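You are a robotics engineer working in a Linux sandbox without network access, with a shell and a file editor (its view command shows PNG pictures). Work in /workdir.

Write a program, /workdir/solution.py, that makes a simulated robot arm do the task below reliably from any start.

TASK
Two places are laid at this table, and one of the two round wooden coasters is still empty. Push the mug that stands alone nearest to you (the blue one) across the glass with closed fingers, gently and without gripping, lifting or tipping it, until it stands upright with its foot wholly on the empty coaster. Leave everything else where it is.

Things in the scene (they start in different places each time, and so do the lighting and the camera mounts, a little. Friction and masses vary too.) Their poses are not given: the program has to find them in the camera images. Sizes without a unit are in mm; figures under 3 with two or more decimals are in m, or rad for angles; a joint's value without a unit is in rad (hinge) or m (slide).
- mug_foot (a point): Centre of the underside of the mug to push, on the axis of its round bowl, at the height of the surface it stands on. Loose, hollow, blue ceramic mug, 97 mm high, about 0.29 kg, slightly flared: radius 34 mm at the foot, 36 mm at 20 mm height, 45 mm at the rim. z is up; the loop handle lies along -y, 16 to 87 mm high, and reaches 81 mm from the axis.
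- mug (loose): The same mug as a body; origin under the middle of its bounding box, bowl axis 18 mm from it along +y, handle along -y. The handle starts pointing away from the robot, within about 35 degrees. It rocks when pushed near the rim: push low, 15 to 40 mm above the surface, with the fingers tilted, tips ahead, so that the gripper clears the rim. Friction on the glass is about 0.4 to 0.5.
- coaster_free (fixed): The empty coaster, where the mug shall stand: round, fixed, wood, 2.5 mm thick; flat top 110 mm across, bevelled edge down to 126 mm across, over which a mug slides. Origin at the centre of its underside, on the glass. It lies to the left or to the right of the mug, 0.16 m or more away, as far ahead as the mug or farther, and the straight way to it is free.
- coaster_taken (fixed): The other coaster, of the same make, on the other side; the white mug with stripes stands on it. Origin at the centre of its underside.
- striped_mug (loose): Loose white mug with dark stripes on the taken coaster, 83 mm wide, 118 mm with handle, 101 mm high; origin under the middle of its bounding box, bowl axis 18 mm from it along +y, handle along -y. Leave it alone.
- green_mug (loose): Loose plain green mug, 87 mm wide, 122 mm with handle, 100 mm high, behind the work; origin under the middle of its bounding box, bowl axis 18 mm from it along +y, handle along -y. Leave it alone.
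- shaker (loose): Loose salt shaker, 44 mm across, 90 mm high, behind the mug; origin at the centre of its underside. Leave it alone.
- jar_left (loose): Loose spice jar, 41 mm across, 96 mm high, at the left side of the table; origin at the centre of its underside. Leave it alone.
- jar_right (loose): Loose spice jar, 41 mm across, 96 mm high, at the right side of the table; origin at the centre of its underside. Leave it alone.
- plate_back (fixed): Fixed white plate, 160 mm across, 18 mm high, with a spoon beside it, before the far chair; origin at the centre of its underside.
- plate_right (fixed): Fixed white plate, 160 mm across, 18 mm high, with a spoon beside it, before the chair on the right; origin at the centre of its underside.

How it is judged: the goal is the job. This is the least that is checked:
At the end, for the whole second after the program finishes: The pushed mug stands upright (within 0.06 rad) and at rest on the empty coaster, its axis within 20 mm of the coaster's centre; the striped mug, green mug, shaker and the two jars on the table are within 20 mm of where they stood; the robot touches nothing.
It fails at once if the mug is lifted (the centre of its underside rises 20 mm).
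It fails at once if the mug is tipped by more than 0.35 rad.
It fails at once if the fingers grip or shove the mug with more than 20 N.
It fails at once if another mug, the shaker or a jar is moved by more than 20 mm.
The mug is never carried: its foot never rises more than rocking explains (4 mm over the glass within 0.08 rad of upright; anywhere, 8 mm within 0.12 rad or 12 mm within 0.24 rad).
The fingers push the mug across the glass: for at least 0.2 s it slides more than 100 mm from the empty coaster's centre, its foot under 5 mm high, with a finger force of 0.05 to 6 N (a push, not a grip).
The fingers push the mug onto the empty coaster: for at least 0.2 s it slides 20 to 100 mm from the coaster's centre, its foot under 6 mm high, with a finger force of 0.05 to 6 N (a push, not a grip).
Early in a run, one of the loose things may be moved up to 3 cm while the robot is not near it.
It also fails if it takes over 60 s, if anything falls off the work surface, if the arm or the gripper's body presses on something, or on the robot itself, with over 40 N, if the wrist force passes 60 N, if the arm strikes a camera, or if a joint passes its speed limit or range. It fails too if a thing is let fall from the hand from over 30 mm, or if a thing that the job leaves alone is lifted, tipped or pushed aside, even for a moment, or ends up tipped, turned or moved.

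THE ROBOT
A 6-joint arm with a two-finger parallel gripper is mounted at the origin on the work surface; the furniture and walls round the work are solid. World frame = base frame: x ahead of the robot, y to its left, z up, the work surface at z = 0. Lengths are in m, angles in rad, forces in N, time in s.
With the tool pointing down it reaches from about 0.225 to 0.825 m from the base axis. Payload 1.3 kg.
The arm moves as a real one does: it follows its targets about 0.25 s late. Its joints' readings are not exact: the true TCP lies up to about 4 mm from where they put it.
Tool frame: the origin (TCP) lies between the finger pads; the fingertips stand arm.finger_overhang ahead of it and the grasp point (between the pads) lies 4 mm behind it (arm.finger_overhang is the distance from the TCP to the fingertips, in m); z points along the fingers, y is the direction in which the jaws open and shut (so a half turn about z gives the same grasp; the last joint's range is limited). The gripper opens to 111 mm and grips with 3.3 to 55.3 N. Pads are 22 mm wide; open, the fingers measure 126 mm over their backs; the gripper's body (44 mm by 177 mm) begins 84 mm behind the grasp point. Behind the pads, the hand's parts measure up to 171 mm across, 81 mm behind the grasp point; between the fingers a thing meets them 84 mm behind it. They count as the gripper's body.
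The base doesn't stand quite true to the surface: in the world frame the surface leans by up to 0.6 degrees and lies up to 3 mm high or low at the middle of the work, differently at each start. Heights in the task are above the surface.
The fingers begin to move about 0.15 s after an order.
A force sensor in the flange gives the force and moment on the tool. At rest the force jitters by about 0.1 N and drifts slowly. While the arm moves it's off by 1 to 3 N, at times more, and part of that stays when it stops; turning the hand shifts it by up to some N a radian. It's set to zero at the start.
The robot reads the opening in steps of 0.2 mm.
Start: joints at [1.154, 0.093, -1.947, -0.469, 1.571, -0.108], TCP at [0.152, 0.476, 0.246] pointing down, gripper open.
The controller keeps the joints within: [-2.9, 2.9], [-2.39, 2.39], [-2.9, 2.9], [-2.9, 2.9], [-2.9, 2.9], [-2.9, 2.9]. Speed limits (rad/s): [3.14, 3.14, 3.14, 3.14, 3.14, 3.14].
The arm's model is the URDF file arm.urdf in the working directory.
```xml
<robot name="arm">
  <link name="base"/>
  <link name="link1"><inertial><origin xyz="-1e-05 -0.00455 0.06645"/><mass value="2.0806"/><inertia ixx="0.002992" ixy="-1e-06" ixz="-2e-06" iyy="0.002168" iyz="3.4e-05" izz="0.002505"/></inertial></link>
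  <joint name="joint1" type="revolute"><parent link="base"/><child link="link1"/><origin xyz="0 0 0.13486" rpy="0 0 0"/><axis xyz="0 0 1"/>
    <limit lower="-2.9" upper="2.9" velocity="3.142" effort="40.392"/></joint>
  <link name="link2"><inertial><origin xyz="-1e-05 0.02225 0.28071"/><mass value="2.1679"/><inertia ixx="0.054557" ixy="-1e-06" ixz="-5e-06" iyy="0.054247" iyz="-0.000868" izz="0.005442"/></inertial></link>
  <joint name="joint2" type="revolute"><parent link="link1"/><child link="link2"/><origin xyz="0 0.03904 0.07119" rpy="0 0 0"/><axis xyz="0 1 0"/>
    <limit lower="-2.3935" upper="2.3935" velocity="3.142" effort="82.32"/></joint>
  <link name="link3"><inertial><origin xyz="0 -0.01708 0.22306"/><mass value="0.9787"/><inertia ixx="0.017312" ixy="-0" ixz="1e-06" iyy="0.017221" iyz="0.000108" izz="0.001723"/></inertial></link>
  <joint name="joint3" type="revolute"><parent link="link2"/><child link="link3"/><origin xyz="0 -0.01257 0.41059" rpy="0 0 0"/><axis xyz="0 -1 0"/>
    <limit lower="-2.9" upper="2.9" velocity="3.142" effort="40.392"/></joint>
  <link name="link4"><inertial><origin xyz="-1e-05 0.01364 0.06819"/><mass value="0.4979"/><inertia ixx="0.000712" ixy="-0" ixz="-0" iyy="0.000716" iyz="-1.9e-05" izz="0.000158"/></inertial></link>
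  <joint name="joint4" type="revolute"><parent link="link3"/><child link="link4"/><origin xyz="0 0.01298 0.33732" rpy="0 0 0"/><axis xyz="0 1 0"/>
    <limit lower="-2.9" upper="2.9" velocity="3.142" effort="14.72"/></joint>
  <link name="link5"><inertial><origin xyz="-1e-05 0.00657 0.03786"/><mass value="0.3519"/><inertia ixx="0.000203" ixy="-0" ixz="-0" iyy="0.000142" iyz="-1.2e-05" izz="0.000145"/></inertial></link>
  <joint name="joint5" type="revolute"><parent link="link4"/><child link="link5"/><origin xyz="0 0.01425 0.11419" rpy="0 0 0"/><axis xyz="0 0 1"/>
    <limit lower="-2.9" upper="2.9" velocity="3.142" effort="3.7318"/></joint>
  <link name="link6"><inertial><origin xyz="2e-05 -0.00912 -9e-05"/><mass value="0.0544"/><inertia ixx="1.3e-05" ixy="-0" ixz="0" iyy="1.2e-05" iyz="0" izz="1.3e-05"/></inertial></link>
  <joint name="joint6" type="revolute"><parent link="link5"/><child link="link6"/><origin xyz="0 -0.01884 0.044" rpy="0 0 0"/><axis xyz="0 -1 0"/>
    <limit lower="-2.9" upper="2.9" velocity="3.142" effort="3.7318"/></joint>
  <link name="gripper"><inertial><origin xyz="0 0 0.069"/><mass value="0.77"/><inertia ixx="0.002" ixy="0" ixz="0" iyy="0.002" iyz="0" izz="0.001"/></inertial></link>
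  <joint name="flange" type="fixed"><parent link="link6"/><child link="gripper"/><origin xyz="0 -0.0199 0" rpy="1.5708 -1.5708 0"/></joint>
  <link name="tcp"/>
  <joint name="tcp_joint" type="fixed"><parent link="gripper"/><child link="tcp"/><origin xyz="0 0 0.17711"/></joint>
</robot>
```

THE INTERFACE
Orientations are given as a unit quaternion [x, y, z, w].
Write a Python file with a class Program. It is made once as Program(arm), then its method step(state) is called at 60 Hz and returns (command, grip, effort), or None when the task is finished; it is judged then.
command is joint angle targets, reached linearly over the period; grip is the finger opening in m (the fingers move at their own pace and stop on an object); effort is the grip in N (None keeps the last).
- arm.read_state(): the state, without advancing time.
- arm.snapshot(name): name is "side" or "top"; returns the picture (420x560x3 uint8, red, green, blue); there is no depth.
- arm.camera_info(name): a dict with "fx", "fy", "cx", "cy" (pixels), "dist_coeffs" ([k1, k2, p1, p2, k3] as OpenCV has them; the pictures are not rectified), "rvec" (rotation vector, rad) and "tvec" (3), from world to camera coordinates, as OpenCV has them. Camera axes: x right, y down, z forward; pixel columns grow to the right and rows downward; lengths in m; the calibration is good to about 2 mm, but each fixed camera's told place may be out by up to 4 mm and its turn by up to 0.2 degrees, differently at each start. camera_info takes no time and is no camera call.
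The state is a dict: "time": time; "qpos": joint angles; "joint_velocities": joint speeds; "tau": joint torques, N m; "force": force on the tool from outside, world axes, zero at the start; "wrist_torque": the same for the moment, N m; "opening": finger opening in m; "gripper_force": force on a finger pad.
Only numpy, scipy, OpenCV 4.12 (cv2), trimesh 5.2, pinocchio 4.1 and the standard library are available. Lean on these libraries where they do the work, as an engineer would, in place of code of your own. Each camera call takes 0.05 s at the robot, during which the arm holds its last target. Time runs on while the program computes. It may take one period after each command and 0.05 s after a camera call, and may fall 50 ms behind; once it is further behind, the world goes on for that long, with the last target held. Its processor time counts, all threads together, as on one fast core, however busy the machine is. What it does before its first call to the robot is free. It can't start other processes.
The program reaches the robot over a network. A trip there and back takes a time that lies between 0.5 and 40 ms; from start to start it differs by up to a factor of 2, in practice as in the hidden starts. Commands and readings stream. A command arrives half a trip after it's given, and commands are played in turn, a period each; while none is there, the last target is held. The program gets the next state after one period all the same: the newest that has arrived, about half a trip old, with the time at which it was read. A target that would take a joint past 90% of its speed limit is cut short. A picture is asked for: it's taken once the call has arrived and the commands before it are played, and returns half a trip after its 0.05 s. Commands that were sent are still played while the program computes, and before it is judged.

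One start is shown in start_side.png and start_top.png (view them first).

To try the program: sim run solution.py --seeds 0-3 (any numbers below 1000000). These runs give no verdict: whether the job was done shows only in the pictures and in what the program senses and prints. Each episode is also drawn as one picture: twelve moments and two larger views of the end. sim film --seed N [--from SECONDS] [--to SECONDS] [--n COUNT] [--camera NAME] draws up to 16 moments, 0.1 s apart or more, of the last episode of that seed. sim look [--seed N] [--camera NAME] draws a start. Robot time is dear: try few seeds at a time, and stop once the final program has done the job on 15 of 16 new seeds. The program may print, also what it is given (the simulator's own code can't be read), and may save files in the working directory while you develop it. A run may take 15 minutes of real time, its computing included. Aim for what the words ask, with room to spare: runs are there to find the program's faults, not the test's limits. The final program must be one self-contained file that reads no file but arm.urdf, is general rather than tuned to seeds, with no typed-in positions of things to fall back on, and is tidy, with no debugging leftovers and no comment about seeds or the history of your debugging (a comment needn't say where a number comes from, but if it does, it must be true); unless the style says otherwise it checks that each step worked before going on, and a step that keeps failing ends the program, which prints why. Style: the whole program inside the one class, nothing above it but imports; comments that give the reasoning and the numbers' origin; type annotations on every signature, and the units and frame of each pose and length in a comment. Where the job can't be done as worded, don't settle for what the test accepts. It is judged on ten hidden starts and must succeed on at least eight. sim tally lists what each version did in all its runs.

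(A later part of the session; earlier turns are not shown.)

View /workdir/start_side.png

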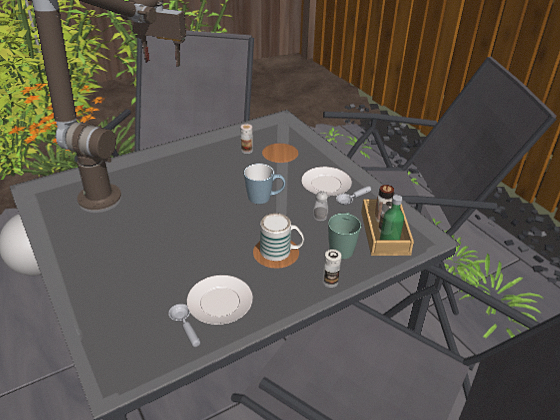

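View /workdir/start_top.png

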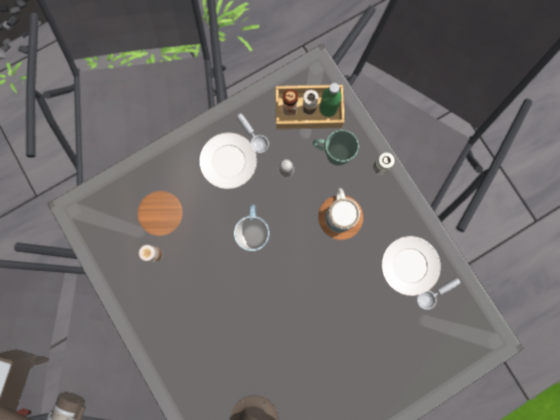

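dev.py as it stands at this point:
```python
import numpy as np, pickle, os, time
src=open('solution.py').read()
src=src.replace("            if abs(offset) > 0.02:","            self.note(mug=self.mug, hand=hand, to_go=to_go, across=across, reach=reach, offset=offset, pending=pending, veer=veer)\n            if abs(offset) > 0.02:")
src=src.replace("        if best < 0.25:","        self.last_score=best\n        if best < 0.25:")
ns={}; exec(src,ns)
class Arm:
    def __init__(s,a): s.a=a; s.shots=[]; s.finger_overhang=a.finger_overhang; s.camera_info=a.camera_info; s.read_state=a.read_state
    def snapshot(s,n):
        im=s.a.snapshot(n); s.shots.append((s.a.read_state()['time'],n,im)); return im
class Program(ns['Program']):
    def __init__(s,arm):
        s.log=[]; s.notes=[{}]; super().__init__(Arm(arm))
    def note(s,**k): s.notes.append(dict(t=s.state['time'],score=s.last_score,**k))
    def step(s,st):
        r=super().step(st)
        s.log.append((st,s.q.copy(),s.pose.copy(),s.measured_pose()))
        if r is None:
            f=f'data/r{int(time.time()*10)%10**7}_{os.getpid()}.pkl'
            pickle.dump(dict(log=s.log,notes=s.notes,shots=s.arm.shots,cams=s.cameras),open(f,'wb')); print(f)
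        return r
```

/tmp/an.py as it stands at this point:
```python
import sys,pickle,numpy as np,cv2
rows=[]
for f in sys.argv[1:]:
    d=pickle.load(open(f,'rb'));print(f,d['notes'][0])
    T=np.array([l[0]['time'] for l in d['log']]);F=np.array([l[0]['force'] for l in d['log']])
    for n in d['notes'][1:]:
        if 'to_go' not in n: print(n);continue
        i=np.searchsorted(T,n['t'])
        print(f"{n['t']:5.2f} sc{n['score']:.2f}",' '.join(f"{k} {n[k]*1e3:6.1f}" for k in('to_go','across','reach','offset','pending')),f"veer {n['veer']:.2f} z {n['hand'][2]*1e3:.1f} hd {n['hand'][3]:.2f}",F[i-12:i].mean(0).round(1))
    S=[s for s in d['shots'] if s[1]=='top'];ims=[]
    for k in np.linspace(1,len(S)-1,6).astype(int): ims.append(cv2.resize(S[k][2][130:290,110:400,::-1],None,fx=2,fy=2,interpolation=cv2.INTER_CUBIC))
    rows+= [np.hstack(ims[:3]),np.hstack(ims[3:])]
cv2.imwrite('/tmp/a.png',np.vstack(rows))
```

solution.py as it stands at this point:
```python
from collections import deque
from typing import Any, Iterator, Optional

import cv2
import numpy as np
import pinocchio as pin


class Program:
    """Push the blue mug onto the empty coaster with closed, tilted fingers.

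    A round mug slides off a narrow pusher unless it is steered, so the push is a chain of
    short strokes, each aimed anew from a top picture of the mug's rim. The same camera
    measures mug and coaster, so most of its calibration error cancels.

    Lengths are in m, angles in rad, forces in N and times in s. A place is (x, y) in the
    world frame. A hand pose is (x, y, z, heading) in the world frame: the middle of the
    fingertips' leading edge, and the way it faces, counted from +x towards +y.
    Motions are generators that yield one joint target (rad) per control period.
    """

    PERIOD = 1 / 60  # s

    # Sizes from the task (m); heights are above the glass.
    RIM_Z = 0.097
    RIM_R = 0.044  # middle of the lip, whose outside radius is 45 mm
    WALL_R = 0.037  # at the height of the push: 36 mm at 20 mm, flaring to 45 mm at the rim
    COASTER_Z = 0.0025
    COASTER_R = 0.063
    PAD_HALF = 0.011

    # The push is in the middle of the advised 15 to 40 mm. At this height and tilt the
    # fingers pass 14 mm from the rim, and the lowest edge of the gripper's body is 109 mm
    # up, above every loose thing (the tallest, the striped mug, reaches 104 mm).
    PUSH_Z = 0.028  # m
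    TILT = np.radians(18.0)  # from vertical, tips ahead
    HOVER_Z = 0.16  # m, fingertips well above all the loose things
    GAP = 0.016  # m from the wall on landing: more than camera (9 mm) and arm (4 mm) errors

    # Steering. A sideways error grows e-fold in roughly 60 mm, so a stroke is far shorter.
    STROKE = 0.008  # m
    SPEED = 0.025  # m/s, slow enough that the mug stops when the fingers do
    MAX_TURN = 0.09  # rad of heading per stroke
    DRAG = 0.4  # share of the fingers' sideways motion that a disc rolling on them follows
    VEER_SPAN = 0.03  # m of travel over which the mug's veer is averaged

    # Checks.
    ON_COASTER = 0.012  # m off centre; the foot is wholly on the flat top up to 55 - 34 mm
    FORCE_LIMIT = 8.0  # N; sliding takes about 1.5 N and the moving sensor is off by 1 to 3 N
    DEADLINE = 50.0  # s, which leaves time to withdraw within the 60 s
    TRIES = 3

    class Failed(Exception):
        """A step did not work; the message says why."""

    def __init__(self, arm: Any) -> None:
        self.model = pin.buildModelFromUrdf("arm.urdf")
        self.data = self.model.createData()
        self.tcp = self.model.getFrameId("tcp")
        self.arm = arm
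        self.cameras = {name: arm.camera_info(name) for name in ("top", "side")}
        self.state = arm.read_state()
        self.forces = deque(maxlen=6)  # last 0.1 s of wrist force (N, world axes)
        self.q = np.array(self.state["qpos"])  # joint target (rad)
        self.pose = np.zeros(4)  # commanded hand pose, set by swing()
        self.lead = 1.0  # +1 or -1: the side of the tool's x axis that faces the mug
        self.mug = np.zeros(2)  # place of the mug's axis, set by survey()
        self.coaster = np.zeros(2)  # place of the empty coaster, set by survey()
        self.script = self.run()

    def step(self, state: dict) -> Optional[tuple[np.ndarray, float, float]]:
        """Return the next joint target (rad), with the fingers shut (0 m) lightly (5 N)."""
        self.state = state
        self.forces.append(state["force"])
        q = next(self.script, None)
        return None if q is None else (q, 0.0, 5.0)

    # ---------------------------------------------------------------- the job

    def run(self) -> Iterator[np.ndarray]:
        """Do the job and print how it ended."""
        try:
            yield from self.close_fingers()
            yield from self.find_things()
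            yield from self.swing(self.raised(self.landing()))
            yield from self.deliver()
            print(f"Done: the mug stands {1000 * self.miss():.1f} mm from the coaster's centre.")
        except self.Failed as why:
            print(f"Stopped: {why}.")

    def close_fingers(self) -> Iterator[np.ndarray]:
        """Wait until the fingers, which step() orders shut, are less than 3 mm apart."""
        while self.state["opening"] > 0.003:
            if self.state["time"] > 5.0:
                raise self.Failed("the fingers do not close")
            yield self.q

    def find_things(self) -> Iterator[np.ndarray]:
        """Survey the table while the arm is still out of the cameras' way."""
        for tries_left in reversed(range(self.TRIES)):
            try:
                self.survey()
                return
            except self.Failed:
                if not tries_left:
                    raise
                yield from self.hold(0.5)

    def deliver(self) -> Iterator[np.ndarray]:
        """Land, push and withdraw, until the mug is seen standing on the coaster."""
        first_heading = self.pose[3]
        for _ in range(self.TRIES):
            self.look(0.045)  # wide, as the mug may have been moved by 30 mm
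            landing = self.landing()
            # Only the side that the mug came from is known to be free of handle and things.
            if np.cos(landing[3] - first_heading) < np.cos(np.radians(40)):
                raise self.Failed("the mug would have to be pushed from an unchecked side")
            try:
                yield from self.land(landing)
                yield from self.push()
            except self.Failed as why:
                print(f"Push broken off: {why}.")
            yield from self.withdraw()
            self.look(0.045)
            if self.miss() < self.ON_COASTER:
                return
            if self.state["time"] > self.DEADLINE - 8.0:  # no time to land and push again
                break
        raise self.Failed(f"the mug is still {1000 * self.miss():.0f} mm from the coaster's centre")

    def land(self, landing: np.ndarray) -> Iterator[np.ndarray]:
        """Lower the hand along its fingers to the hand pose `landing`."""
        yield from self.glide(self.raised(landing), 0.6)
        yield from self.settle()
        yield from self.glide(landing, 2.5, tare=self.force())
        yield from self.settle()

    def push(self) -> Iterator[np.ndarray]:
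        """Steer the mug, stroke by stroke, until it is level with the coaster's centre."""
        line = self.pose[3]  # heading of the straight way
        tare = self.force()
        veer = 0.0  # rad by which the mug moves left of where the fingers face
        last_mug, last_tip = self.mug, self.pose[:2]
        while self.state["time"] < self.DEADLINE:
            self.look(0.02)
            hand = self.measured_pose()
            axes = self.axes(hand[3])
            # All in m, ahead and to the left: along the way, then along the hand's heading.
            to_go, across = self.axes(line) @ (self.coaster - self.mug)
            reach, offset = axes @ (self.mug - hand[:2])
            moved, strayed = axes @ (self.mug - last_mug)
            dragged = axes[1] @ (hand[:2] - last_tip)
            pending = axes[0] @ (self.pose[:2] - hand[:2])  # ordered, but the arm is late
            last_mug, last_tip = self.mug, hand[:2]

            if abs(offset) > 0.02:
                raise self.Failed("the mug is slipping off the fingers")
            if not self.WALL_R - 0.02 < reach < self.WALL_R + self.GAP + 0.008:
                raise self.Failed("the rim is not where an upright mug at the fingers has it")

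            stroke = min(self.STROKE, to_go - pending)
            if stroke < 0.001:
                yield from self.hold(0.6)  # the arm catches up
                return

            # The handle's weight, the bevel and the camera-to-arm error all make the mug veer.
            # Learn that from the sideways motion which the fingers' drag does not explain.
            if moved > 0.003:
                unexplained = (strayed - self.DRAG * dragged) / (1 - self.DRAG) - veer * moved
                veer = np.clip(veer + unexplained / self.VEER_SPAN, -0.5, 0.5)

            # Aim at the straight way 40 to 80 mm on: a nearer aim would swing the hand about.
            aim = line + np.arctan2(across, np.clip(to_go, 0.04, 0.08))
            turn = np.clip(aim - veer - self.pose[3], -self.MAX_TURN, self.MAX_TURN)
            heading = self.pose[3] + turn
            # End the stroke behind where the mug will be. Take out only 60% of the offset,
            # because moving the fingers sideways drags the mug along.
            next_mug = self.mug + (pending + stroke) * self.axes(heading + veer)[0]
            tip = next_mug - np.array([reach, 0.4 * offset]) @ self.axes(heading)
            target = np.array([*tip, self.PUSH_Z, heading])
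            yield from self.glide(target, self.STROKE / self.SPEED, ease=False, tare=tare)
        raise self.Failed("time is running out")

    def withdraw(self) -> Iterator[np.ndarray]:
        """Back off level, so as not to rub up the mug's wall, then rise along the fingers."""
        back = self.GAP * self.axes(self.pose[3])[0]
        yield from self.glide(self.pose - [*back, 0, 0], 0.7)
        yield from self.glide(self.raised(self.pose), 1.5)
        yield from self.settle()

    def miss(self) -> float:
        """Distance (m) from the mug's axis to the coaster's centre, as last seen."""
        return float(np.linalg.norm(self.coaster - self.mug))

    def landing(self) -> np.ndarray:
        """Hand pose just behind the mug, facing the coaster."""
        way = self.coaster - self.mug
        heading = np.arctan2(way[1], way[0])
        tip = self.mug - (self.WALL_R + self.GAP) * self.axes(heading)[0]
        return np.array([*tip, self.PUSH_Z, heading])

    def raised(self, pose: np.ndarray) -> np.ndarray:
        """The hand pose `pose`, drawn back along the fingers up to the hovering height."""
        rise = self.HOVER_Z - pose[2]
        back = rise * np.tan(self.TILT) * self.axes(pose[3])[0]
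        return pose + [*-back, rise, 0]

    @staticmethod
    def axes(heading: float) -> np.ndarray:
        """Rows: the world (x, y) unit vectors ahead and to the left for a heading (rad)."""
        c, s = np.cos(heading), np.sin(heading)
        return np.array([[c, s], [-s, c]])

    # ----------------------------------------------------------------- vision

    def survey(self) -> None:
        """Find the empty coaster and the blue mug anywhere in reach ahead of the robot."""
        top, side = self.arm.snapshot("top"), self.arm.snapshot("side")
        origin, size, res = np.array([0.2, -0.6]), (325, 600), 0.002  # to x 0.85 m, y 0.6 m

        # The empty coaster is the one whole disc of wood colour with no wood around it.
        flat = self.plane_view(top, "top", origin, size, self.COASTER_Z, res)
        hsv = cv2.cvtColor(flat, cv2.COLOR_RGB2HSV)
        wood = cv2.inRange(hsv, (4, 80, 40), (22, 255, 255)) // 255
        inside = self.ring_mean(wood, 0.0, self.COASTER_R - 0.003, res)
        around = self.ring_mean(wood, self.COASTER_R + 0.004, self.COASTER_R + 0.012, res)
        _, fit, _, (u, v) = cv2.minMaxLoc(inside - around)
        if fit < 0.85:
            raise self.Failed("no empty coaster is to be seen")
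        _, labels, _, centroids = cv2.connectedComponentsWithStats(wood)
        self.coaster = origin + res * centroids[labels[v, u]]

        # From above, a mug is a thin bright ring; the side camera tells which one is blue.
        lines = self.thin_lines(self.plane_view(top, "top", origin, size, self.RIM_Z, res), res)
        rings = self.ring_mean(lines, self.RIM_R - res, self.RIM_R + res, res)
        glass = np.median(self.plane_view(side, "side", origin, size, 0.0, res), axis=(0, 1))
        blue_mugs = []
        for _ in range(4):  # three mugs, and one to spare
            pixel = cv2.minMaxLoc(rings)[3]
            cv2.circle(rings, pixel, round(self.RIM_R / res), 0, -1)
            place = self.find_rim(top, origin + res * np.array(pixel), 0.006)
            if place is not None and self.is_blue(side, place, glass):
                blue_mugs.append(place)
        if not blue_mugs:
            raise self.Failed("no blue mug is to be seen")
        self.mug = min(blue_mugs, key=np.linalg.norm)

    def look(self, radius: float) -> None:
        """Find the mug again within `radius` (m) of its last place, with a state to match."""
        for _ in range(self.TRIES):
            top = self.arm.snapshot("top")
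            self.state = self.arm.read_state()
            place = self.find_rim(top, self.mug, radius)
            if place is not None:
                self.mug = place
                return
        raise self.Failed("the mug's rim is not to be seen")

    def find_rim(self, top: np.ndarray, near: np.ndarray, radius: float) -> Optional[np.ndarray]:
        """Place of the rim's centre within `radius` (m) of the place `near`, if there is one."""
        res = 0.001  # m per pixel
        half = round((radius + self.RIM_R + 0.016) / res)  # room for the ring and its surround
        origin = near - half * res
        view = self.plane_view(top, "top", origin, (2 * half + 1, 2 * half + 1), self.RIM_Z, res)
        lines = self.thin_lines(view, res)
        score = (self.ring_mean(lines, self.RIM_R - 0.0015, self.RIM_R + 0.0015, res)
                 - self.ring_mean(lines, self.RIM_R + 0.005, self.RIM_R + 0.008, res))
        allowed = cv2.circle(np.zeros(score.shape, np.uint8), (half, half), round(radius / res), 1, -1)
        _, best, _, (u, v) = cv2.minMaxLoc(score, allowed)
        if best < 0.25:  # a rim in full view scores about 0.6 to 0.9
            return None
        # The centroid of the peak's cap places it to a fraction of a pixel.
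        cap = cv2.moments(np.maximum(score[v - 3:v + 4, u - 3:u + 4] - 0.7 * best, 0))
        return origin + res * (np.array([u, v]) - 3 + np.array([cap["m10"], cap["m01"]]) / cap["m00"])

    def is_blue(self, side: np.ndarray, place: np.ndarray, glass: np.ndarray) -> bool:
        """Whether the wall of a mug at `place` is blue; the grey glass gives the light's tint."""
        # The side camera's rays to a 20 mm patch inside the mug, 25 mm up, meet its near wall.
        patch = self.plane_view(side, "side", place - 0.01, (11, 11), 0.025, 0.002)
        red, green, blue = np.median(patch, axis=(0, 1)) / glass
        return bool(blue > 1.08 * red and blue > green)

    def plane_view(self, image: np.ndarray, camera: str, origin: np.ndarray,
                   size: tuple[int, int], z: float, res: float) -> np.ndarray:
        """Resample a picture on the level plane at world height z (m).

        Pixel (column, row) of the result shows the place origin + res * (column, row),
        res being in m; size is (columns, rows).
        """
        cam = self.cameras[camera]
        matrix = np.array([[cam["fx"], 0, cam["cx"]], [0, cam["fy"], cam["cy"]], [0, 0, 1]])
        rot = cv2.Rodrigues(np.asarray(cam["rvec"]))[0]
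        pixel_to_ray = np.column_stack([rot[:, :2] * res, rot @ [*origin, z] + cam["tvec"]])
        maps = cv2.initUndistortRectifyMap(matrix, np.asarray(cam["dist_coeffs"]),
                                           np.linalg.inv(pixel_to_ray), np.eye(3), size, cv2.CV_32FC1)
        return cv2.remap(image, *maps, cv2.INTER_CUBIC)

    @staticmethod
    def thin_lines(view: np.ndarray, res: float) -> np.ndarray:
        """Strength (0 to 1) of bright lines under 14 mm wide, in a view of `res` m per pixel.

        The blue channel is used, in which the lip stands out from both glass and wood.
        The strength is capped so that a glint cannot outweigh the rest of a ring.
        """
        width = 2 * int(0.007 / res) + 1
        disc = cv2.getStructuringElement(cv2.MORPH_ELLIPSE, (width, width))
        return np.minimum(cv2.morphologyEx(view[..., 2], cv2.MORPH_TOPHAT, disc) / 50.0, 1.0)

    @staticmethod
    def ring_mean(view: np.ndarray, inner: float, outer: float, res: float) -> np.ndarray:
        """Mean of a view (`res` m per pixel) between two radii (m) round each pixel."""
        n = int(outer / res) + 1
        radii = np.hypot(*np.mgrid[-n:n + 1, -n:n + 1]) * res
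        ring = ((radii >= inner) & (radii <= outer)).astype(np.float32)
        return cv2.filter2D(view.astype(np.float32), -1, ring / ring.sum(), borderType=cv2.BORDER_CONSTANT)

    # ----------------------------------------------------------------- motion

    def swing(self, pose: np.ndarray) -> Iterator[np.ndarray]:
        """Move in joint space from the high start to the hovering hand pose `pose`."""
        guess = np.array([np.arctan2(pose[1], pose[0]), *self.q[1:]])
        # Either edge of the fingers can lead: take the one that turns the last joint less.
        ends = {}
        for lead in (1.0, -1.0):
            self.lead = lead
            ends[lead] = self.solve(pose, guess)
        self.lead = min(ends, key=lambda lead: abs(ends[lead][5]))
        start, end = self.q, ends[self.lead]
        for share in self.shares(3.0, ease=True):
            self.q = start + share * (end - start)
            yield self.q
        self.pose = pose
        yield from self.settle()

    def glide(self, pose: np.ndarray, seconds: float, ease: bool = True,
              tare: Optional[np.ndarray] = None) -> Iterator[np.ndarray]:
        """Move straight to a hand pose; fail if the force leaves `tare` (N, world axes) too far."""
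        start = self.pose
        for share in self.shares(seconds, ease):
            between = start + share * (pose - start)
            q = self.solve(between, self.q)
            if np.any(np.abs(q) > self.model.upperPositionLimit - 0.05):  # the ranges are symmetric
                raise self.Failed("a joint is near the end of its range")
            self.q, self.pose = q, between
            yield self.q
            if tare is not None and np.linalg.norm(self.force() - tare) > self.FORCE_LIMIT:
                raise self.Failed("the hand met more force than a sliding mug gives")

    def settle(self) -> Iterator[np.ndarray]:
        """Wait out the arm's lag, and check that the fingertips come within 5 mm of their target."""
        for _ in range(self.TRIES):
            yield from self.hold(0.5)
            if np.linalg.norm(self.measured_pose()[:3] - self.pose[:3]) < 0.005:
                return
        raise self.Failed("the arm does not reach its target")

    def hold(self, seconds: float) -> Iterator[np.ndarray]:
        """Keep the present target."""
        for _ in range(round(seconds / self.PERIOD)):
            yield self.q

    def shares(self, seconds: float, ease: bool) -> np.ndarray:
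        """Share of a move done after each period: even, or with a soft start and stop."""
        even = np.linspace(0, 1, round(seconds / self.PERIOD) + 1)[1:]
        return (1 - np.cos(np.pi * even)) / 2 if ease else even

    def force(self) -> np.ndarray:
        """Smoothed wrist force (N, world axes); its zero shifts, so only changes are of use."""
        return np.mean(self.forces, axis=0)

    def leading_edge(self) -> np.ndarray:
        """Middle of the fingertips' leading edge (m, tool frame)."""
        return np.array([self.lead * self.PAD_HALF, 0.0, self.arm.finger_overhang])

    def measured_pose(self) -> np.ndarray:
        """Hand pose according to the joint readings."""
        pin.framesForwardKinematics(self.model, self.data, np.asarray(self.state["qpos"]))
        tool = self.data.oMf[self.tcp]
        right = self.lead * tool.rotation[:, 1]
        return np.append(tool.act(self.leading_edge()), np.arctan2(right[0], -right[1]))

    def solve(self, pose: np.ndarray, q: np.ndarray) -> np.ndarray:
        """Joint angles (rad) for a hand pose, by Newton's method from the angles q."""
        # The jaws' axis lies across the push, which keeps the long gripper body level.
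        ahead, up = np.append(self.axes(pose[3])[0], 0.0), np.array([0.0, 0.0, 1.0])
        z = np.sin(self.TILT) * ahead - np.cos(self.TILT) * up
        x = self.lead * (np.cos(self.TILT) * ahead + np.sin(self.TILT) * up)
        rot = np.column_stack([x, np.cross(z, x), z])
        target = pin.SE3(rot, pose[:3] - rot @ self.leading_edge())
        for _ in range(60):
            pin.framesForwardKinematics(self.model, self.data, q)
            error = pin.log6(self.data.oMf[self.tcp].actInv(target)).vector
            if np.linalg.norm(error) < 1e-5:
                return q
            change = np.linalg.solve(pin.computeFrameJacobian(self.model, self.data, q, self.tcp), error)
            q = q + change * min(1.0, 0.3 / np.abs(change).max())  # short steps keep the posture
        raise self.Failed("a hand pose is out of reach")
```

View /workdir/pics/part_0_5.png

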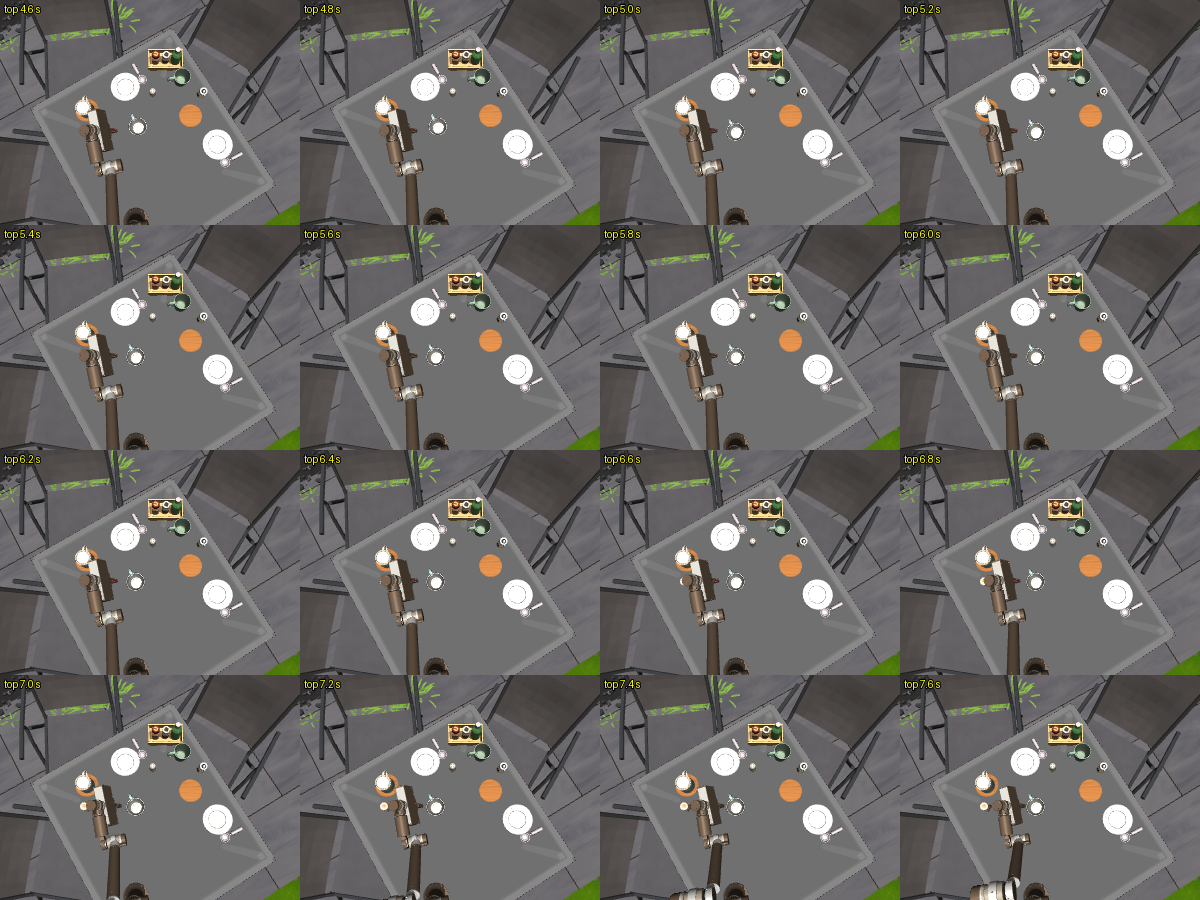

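```bash
cd /workdir; python3 - <<'E'
s=open('solution.py').read()
def rep(a,b):
    global s
    assert s.count(a)==1,a
    s=s.replace(a,b)
rep('''            self.look(0.045)  # wide, as the mug may have been moved by 30 mm
            landing = self.landing()
            # Only the side that the mug came from is known to be free of handle and things.
            if np.cos(landing[3] - first_heading) < np.cos(np.radians(40)):
''','''            # Only the side that the mug came from is known to be free of handle and things.
            if np.cos(self.landing()[3] - first_heading) < np.cos(np.radians(40)):
''')
rep("self.land(landing)","self.land()")
rep("            self.look(0.045)\n","            self.look(self.WIDE_LOOK)\n")
rep("self.look(0.02)","self.look(self.NEAR_LOOK)")
rep('''    def land(self, landing: np.ndarray) -> Iterator[np.ndarray]:
        """Lower the hand along its fingers to the hand pose `landing`."""
        yield from self.glide(self.raised(landing), 0.6)
        yield from self.settle()
        yield from self.glide(landing, 2.5, tare=self.force())
        yield from self.settle()
''','''    def land(self) -> Iterator[np.ndarray]:
        """Lower the hand behind the mug in stages, each aimed anew, as the mug may be moved."""
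        tare = self.force()
        for z in np.linspace(self.HOVER_Z, self.PUSH_Z, 6):
            self.look(self.WIDE_LOOK)
            yield from self.glide(self.raised(self.landing(), z), 0.8, tare=tare)
        yield from self.settle()
''')
rep("self.swing(self.raised(self.landing()))","self.swing(self.raised(self.landing(), self.HOVER_Z))")
rep("self.raised(self.pose)","self.raised(self.pose, self.HOVER_Z)")
rep('''    def raised(self, pose: np.ndarray) -> np.ndarray:
        """The hand pose `pose`, drawn back along the fingers up to the hovering height."""
        rise = self.HOVER_Z - pose[2]
''','''    def raised(self, pose: np.ndarray, z: float) -> np.ndarray:
        """The hand pose `pose`, drawn back along the fingers up to world height z (m)."""
        rise = z - pose[2]
''')
rep('''    # Checks.
''','''    # How far from its last place the mug is looked for (m).
    NEAR_LOOK = 0.02  # between strokes
    WIDE_LOOK = 0.045  # when it may have been moved by 30 mm

    # Checks.
''')
rep('''drag does not explain.
''','''drag does not explain.
            # The change is capped because the rim also jumps when the foot tilts on the bevel.
''')
rep('''                veer = np.clip(veer + unexplained / self.VEER_SPAN, -0.5, 0.5)
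''','''                change = np.clip(unexplained / self.VEER_SPAN, -self.MAX_TURN, self.MAX_TURN)
                veer = np.clip(veer + change, -0.5, 0.5)
''')
rep('''            if abs(offset) > 0.02:
''','''            # Arm and camera errors of up to 13 mm are in both figures, hence the wide bounds.
            if abs(offset) > 0.02:
''')
rep("self.WALL_R + self.GAP + 0.008","self.WALL_R + self.GAP + 0.01")
open('solution.py','w').write(s)
E
python3 - <<'E'
import sys,pickle,numpy as np
from solution import Program
d=pickle.load(open(sorted(__import__('glob').glob('data/s*'))[0],'rb'))
class A:
    finger_overhang=.008
    def camera_info(s,n):return d[n][1]
    def read_state(s):return dict(qpos=np.array([1.154,0.093,-1.947,-0.469,1.571,-0.108]),time=0)
for mx in(.42,.55):
 for my in(-.08,.06):
  for c in((.55,.3),(.6,.2),(.55,-.3),(.6,-.2)):
    p=Program(A());p.mug=np.array([mx,my]);p.coaster=np.array(c);l=p.landing()
    for q in p.swing(p.raised(l,.16)): p.state=dict(qpos=q)
    print(mx,my,c,q.round(2),list(p.glide(l,.3))[-1].round(2))
E
```

```text
0.42 -0.08 (0.55, 0.3) [-0.72  0.07 -2.24 -0.61  1.86  1.16] [-0.62  0.44 -2.42 -1.2   1.87  1.26]
0.42 -0.08 (0.6, 0.2) [-0.75 -0.01 -2.36 -0.73  1.88  1.39] [-0.64  0.46 -2.52 -1.39  1.88  1.5 ]
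0.42 -0.08 (0.55, -0.3) [ 0.05 -0.06 -2.56 -1.08  1.29  1.07] [-0.06  0.6  -2.65 -1.86  1.31  0.96]
0.42 -0.08 (0.6, -0.2) [-0.13 -0.15 -2.73 -1.3   1.43  0.43] [-0.2   0.76 -2.78 -2.26  1.45  0.38]
0.42 0.06 (0.55, 0.3) [-0.43 -0.1  -2.5  -0.85  1.88 -1.5 ] [-0.31  0.51 -2.63 -1.63  1.88 -1.37]
0.42 0.06 (0.6, 0.2) [-0.36 -0.21 -2.68 -1.07  1.84 -1.  ] [-0.24  0.66 -2.77 -2.06  1.82 -0.88]
0.42 0.06 (0.55, -0.3) [ 0.43  0.07 -2.3  -0.77  1.26 -1.48] [ 0.33  0.49 -2.46 -1.39  1.26 -1.59]
0.42 0.06 (0.6, -0.2) [ 0.43 -0.   -2.44 -0.92  1.26  1.38] [ 0.32  0.53 -2.57 -1.62  1.27  1.27]
0.55 -0.08 (0.55, 0.3) [-0.52  0.42 -1.74 -0.42  1.84  1.03] [-0.46  0.63 -1.92 -0.83  1.85  1.09]
0.55 -0.08 (0.6, 0.2) [-0.55  0.37 -1.84 -0.52  1.86  1.18] [-0.48  0.61 -2.   -0.94  1.87  1.26]
0.55 -0.08 (0.55, -0.3) [ 0.08  0.35 -1.93 -0.68  1.26 -1.49] [-0.    0.63 -2.05 -1.11  1.26 -1.57]
0.55 -0.08 (0.6, -0.2) [ 0.06  0.25 -2.15 -0.94  1.27  1.22] [-0.02  0.63 -2.21 -1.4   1.28  1.13]
0.55 0.06 (0.55, 0.3) [-0.3   0.34 -1.9  -0.57  1.87  1.25] [-0.23  0.6  -2.04 -1.    1.88  1.33]
0.55 0.06 (0.6, 0.2) [-0.32  0.25 -2.1  -0.78  1.88 -1.54] [-0.23  0.59 -2.19 -1.24  1.88 -1.46]
0.55 0.06 (0.55, -0.3) [ 0.31  0.41 -1.78 -0.52  1.27 -1.24] [ 0.24  0.64 -1.95 -0.93  1.27 -1.31]
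0.55 0.06 (0.6, -0.2) [ 0.33  0.36 -1.9  -0.64  1.26 -1.43] [ 0.25  0.63 -2.03 -1.07  1.26 -1.51]
```

```bash
cd /workdir; sim run solution.py --seeds 100-107; cat > /tmp/e.py <<'E'
import sys,glob,cv2,numpy as np
ims=[]
for s in range(int(sys.argv[1]),int(sys.argv[2])+1):
    a=cv2.imread(sorted(glob.glob(f'/workdir/pics/film_*_{s}.png'))[-1])[675:]
    im=cv2.resize(np.hstack([a[90:330,110:450],a[90:330,800:1080]]),None,fx=1.5,fy=1.5,interpolation=cv2.INTER_CUBIC)
    cv2.putText(im,str(s),(5,25),0,.8,(0,255,255),2);ims.append(im)
cv2.imwrite('/tmp/e.png',np.vstack([np.hstack(ims[i:i+2]) for i in range(0,len(ims),2)]))
E
python3 /tmp/e.py 100 107
```

View /tmp/e.png

```text
seed 100: ran (27.45 s, 0.12 s of it while the program computed)
  peaks (forces smoothed over 0.04 s; joint_speed as a share of its limit): {'wrist_N': 1.97, 'joint_speed': 0.27}
  printed:
    Done: the mug stands 1.7 mm from the coaster's centre.
seed 101: ran (29.09 s, 0.3 s of it while the program computed)
  peaks (forces smoothed over 0.04 s; joint_speed as a share of its limit): {'wrist_N': 1.93, 'joint_speed': 0.24}
  printed:
    Done: the mug stands 1.0 mm from the coaster's centre.
seed 102: ran (27.47 s, 0.16 s of it while the program computed)
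  peaks (forces smoothed over 0.04 s; joint_speed as a share of its limit): {'wrist_N': 1.3, 'joint_speed': 0.27}
  printed:
    Done: the mug stands 3.3 mm from the coaster's centre.
seed 103: ran (26.67 s, 0.07 s of it while the program computed)
  peaks (forces smoothed over 0.04 s; joint_speed as a share of its limit): {'wrist_N': 1.95, 'joint_speed': 0.26}
  printed:
    Done: the mug stands 2.2 mm from the coaster's centre.
seed 104: ran (28.5 s, 0.06 s of it while the program computed)
  peaks (forces smoothed over 0.04 s; joint_speed as a share of its limit): {'wrist_N': 1.08, 'joint_speed': 0.26}
  printed:
    Done: the mug stands 1.6 mm from the coaster's centre.
seed 105: ran (28.48 s, 0.06 s of it while the program computed)
  peaks (forces smoothed over 0.04 s; joint_speed as a share of its limit): {'wrist_N': 1.97, 'joint_speed': 0.27}
  printed:
    Done: the mug stands 9.6 mm from the coaster's centre.
seed 106: ran (25.57 s, 0.09 s of it while the program computed)
  peaks (forces smoothed over 0.04 s; joint_speed as a share of its limit): {'wrist_N': 1.95, 'joint_speed': 0.26}
  printed:
    Done: the mug stands 4.4 mm from the coaster's centre.
seed 107: ran (26.3 s, 0.07 s of it while the program computed)
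  peaks (forces smoothed over 0.04 s; joint_speed as a share of its limit): {'wrist_N': 1.49, 'joint_speed': 0.24}
  printed:
    Done: the mug stands 1.5 mm from the coaster's centre.
seed 100 drawn, picture: /workdir/pics/film_22_100.png
seed 101 drawn, picture: /workdir/pics/film_22_101.png
seed 102 drawn, picture: /workdir/pics/film_22_102.png
seed 103 drawn, picture: /workdir/pics/film_22_103.png
seed 104 drawn, picture: /workdir/pics/film_22_104.png
seed 105 drawn, picture: /workdir/pics/film_22_105.png
seed 106 drawn, picture: /workdir/pics/film_22_106.png
seed 107 drawn, picture: /workdir/pics/film_22_107.png
8 run
```

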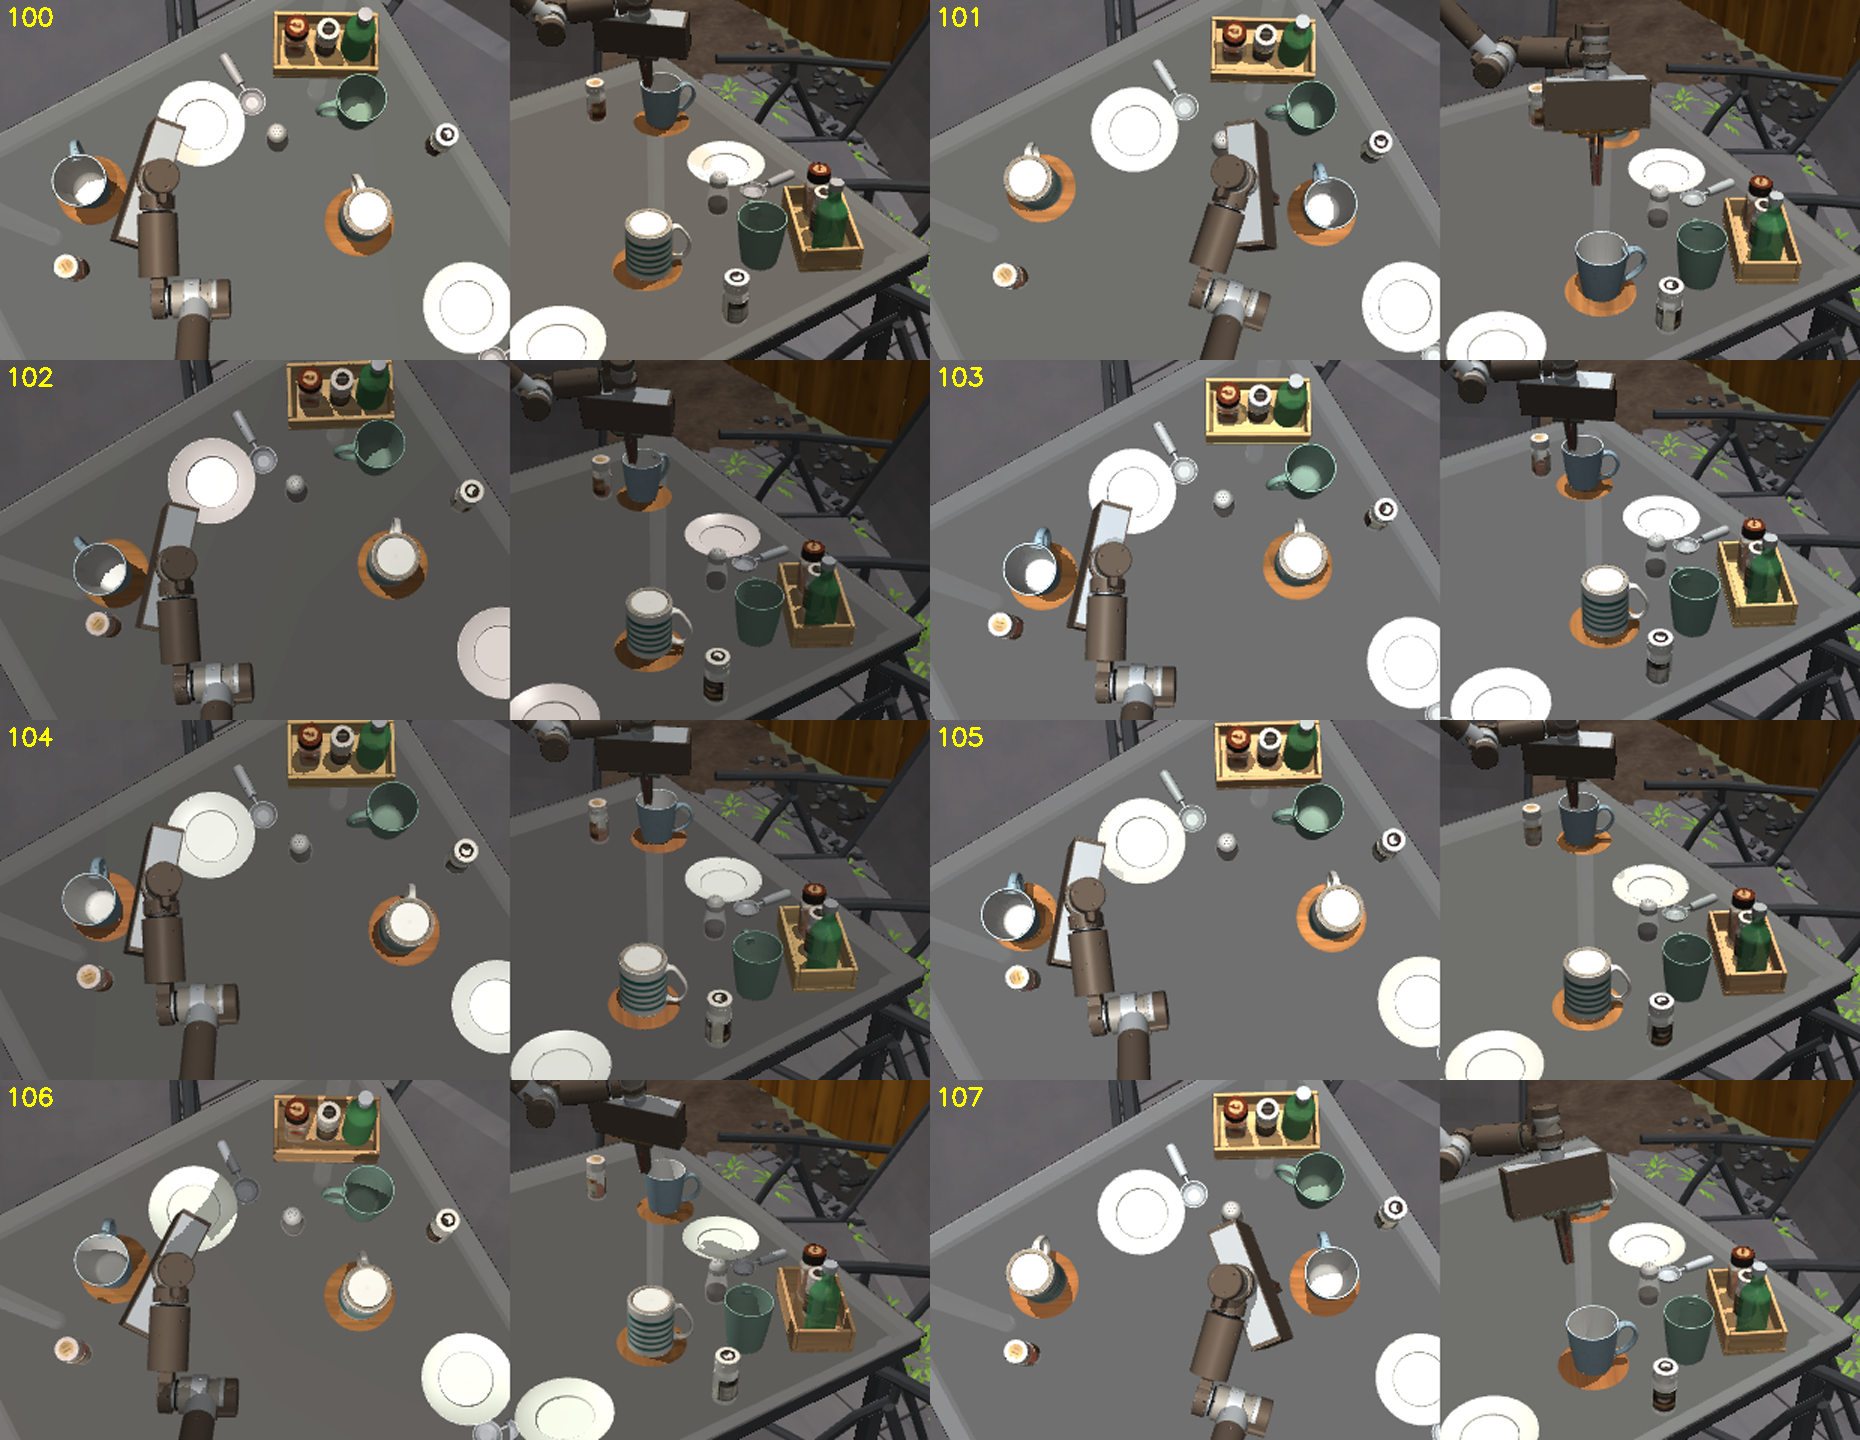

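```bash
cd /workdir; mv data/r*.pkl old/; sim run dev.py --seeds 105; python3 /tmp/an.py data/r*.pkl; sim tally
```

View /tmp/a.png

```text
seed 105: ran (28.62 s, 0.19 s of it while the program computed)
  peaks (forces smoothed over 0.04 s; joint_speed as a share of its limit): {'wrist_N': 1.97, 'joint_speed': 0.27}
  printed:
    Done: the mug stands 5.3 mm from the coaster's centre.
    data/r2171311_1591.pkl
seed 105 drawn, picture: /workdir/pics/film_23_105.png
1 run
data/r2171311_1591.pkl {}
10.26 sc0.79 to_go  283.2 across    0.0 reach   53.1 offset    0.0 pending    0.1 veer 0.00 z 28.2 hd 1.39 [-0.9 -6.3 -1.8]
10.62 sc0.79 to_go  283.2 across    0.0 reach   49.4 offset    0.0 pending    4.3 veer 0.00 z 28.0 hd 1.39 [-1.2 -6.7 -1.2]
11.00 sc0.76 to_go  282.3 across    0.3 reach   42.9 offset   -0.1 pending    4.9 veer 0.00 z 28.0 hd 1.39 [-1.  -7.1 -1.7]
11.37 sc0.75 to_go  273.8 across    0.6 reach   43.2 offset   -0.5 pending    4.7 veer 0.00 z 28.0 hd 1.39 [-1.  -7.3 -1.6]
11.73 sc0.74 to_go  265.6 across    0.5 reach   43.1 offset   -2.0 pending    4.4 veer -0.02 z 27.2 hd 1.40 [-1.  -7.5 -0.7]
12.10 sc0.73 to_go  257.6 across    0.8 reach   43.2 offset   -1.6 pending    4.5 veer -0.04 z 27.4 hd 1.42 [-0.9 -6.7 -2.3]
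12.47 sc0.73 to_go  249.6 across    1.4 reach   43.3 offset   -1.6 pending    4.7 veer -0.01 z 27.8 hd 1.42 [-0.8 -7.2 -2.1]
12.83 sc0.70 to_go  241.6 across    1.9 reach   43.2 offset   -1.8 pending    4.5 veer -0.04 z 28.1 hd 1.43 [-1.1 -7.4 -2. ]
13.20 sc0.73 to_go  233.5 across    2.0 reach   43.1 offset   -1.2 pending    4.4 veer -0.06 z 28.1 hd 1.45 [-1.2 -7.4 -1.6]
13.57 sc0.71 to_go  225.7 across    1.9 reach   43.0 offset   -0.4 pending    4.4 veer -0.02 z 28.0 hd 1.45 [-1.1 -7.7 -1.3]
13.94 sc0.71 to_go  217.6 across    2.8 reach   43.3 offset   -0.2 pending    4.8 veer -0.01 z 28.8 hd 1.43 [-1.1 -7.  -1.9]
14.31 sc0.70 to_go  209.8 across    2.0 reach   42.9 offset   -2.7 pending    4.5 veer -0.07 z 26.5 hd 1.45 [-1.1 -7.4 -1.3]
14.68 sc0.70 to_go  201.7 across    3.0 reach   42.9 offset   -2.3 pending    4.5 veer -0.07 z 27.5 hd 1.48 [-1.1 -7.5 -2.3]
15.04 sc0.68 to_go  193.7 across    3.0 reach   42.9 offset   -2.2 pending    4.6 veer -0.08 z 27.7 hd 1.49 [-1.  -7.4 -2. ]
15.41 sc0.70 to_go  185.7 across    3.4 reach   42.9 offset   -1.6 pending    4.6 veer -0.07 z 28.1 hd 1.50 [-0.8 -7.1 -1.8]
15.78 sc0.69 to_go  177.7 across    3.4 reach   42.9 offset   -1.4 pending    4.6 veer -0.08 z 28.1 hd 1.50 [-0.9 -7.5 -1.7]
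16.15 sc0.69 to_go  169.7 across    3.6 reach   42.6 offset   -1.2 pending    4.4 veer -0.08 z 28.1 hd 1.51 [-0.6 -7.4 -1.8]
16.52 sc0.68 to_go  161.6 across    3.6 reach   42.8 offset   -1.2 pending    4.6 veer -0.09 z 28.0 hd 1.51 [-0.7 -7.3 -1.6]
16.88 sc0.67 to_go  153.7 across    3.7 reach   42.8 offset   -1.0 pending    4.6 veer -0.10 z 28.1 hd 1.52 [-0.6 -6.8 -1.8]
17.25 sc0.68 to_go  145.6 across    3.9 reach   42.8 offset   -1.2 pending    4.6 veer -0.09 z 28.0 hd 1.53 [-0.8 -7.6 -1.5]
17.62 sc0.66 to_go  137.6 across    3.6 reach   42.8 offset   -0.7 pending    4.5 veer -0.12 z 28.0 hd 1.54 [-0.7 -7.  -1.5]
17.98 sc0.64 to_go  129.5 across    3.6 reach   42.9 offset   -1.3 pending    4.6 veer -0.09 z 27.6 hd 1.54 [-0.5 -7.2 -0.9]
18.35 sc0.67 to_go  121.7 across    3.3 reach   42.7 offset   -0.7 pending    4.5 veer -0.12 z 27.9 hd 1.54 [-1.2 -7.7 -1.6]
18.73 sc0.66 to_go  113.5 across    4.0 reach   42.5 offset   -1.7 pending    4.3 veer -0.11 z 28.0 hd 1.54 [-0.4 -7.3 -1.8]
19.09 sc0.67 to_go  105.5 across    3.8 reach   42.7 offset   -1.0 pending    4.5 veer -0.16 z 28.1 hd 1.56 [-0.8 -6.9 -2. ]
19.46 sc0.65 to_go   97.5 across    4.3 reach   42.7 offset   -1.9 pending    4.5 veer -0.12 z 27.8 hd 1.58 [ 0.1 -7.4 -2. ]
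19.82 sc0.65 to_go   90.0 across    4.4 reach   42.7 offset   -1.1 pending    5.1 veer -0.17 z 28.0 hd 1.58 [-0.9 -7.7 -1.9]
20.19 sc0.65 to_go   83.4 across    7.7 reach   39.9 offset   -4.4 pending    4.4 veer -0.15 z 27.8 hd 1.60 [-0.5 -7.1 -2.2]
20.56 sc0.68 to_go   76.5 across    7.1 reach   39.0 offset   -2.5 pending    4.4 veer -0.24 z 27.9 hd 1.64 [-0.4 -7.3 -2.2]
20.93 sc0.68 to_go   68.7 across    8.5 reach   38.5 offset   -3.6 pending    4.6 veer -0.15 z 27.6 hd 1.66 [-0.  -7.5 -2.3]
21.30 sc0.67 to_go   60.6 across    9.7 reach   37.8 offset   -3.9 pending    4.2 veer -0.24 z 28.2 hd 1.68 [-0.4 -7.6 -1.8]
21.67 sc0.67 to_go   48.3 across    7.7 reach   42.1 offset   -3.2 pending    4.0 veer -0.29 z 28.1 hd 1.76 [-0.2 -7.3 -0.9]
22.03 sc0.66 to_go   40.9 across    6.7 reach   42.2 offset   -1.8 pending    4.6 veer -0.20 z 28.1 hd 1.78 [ 0.6 -7.5 -1.3]
22.40 sc0.67 to_go   32.7 across    5.4 reach   42.6 offset   -0.1 pending    4.7 veer -0.17 z 28.8 hd 1.73 [ 0.8 -7.3 -1.2]
22.77 sc0.65 to_go   25.0 across    3.2 reach   42.7 offset    0.8 pending    4.5 veer -0.18 z 28.1 hd 1.71 [ 0.1 -6.9 -1.1]
23.13 sc0.67 to_go   17.3 across    0.6 reach   42.7 offset    2.5 pending    4.2 veer -0.14 z 28.0 hd 1.66 [-0.1 -7.3 -1.4]
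23.50 sc0.64 to_go    9.2 across   -1.8 reach   43.2 offset    3.6 pending    4.2 veer -0.10 z 28.0 hd 1.57 [-0.2 -7.5 -1.1]
23.88 sc0.65 to_go    2.4 across   -4.2 reach   43.7 offset    4.9 pending    2.6 veer -0.10 z 28.0 hd 1.48 [-0.6 -7.6 -1.3]
version 1, probe.py: 8 runs, on seeds 0-7; peak wrist force 2 N, highest fall 0 mm, largest shift of a thing to be left alone 0 mm
version 2, dev.py: 2 runs, on seeds 0,2; peak wrist force 2 N, highest fall 0 mm, largest shift of a thing to be left alone 0 mm
version 3, dev.py: 5 runs, on seeds 3,5-7,105; peak wrist force 2 N, highest fall 0 mm, largest shift of a thing to be left alone 0 mm
version 4, solution.py as it stands: 8 runs, on seeds 100-107; peak wrist force 2 N, highest fall 0 mm, largest shift of a thing to be left alone 0 mm
```

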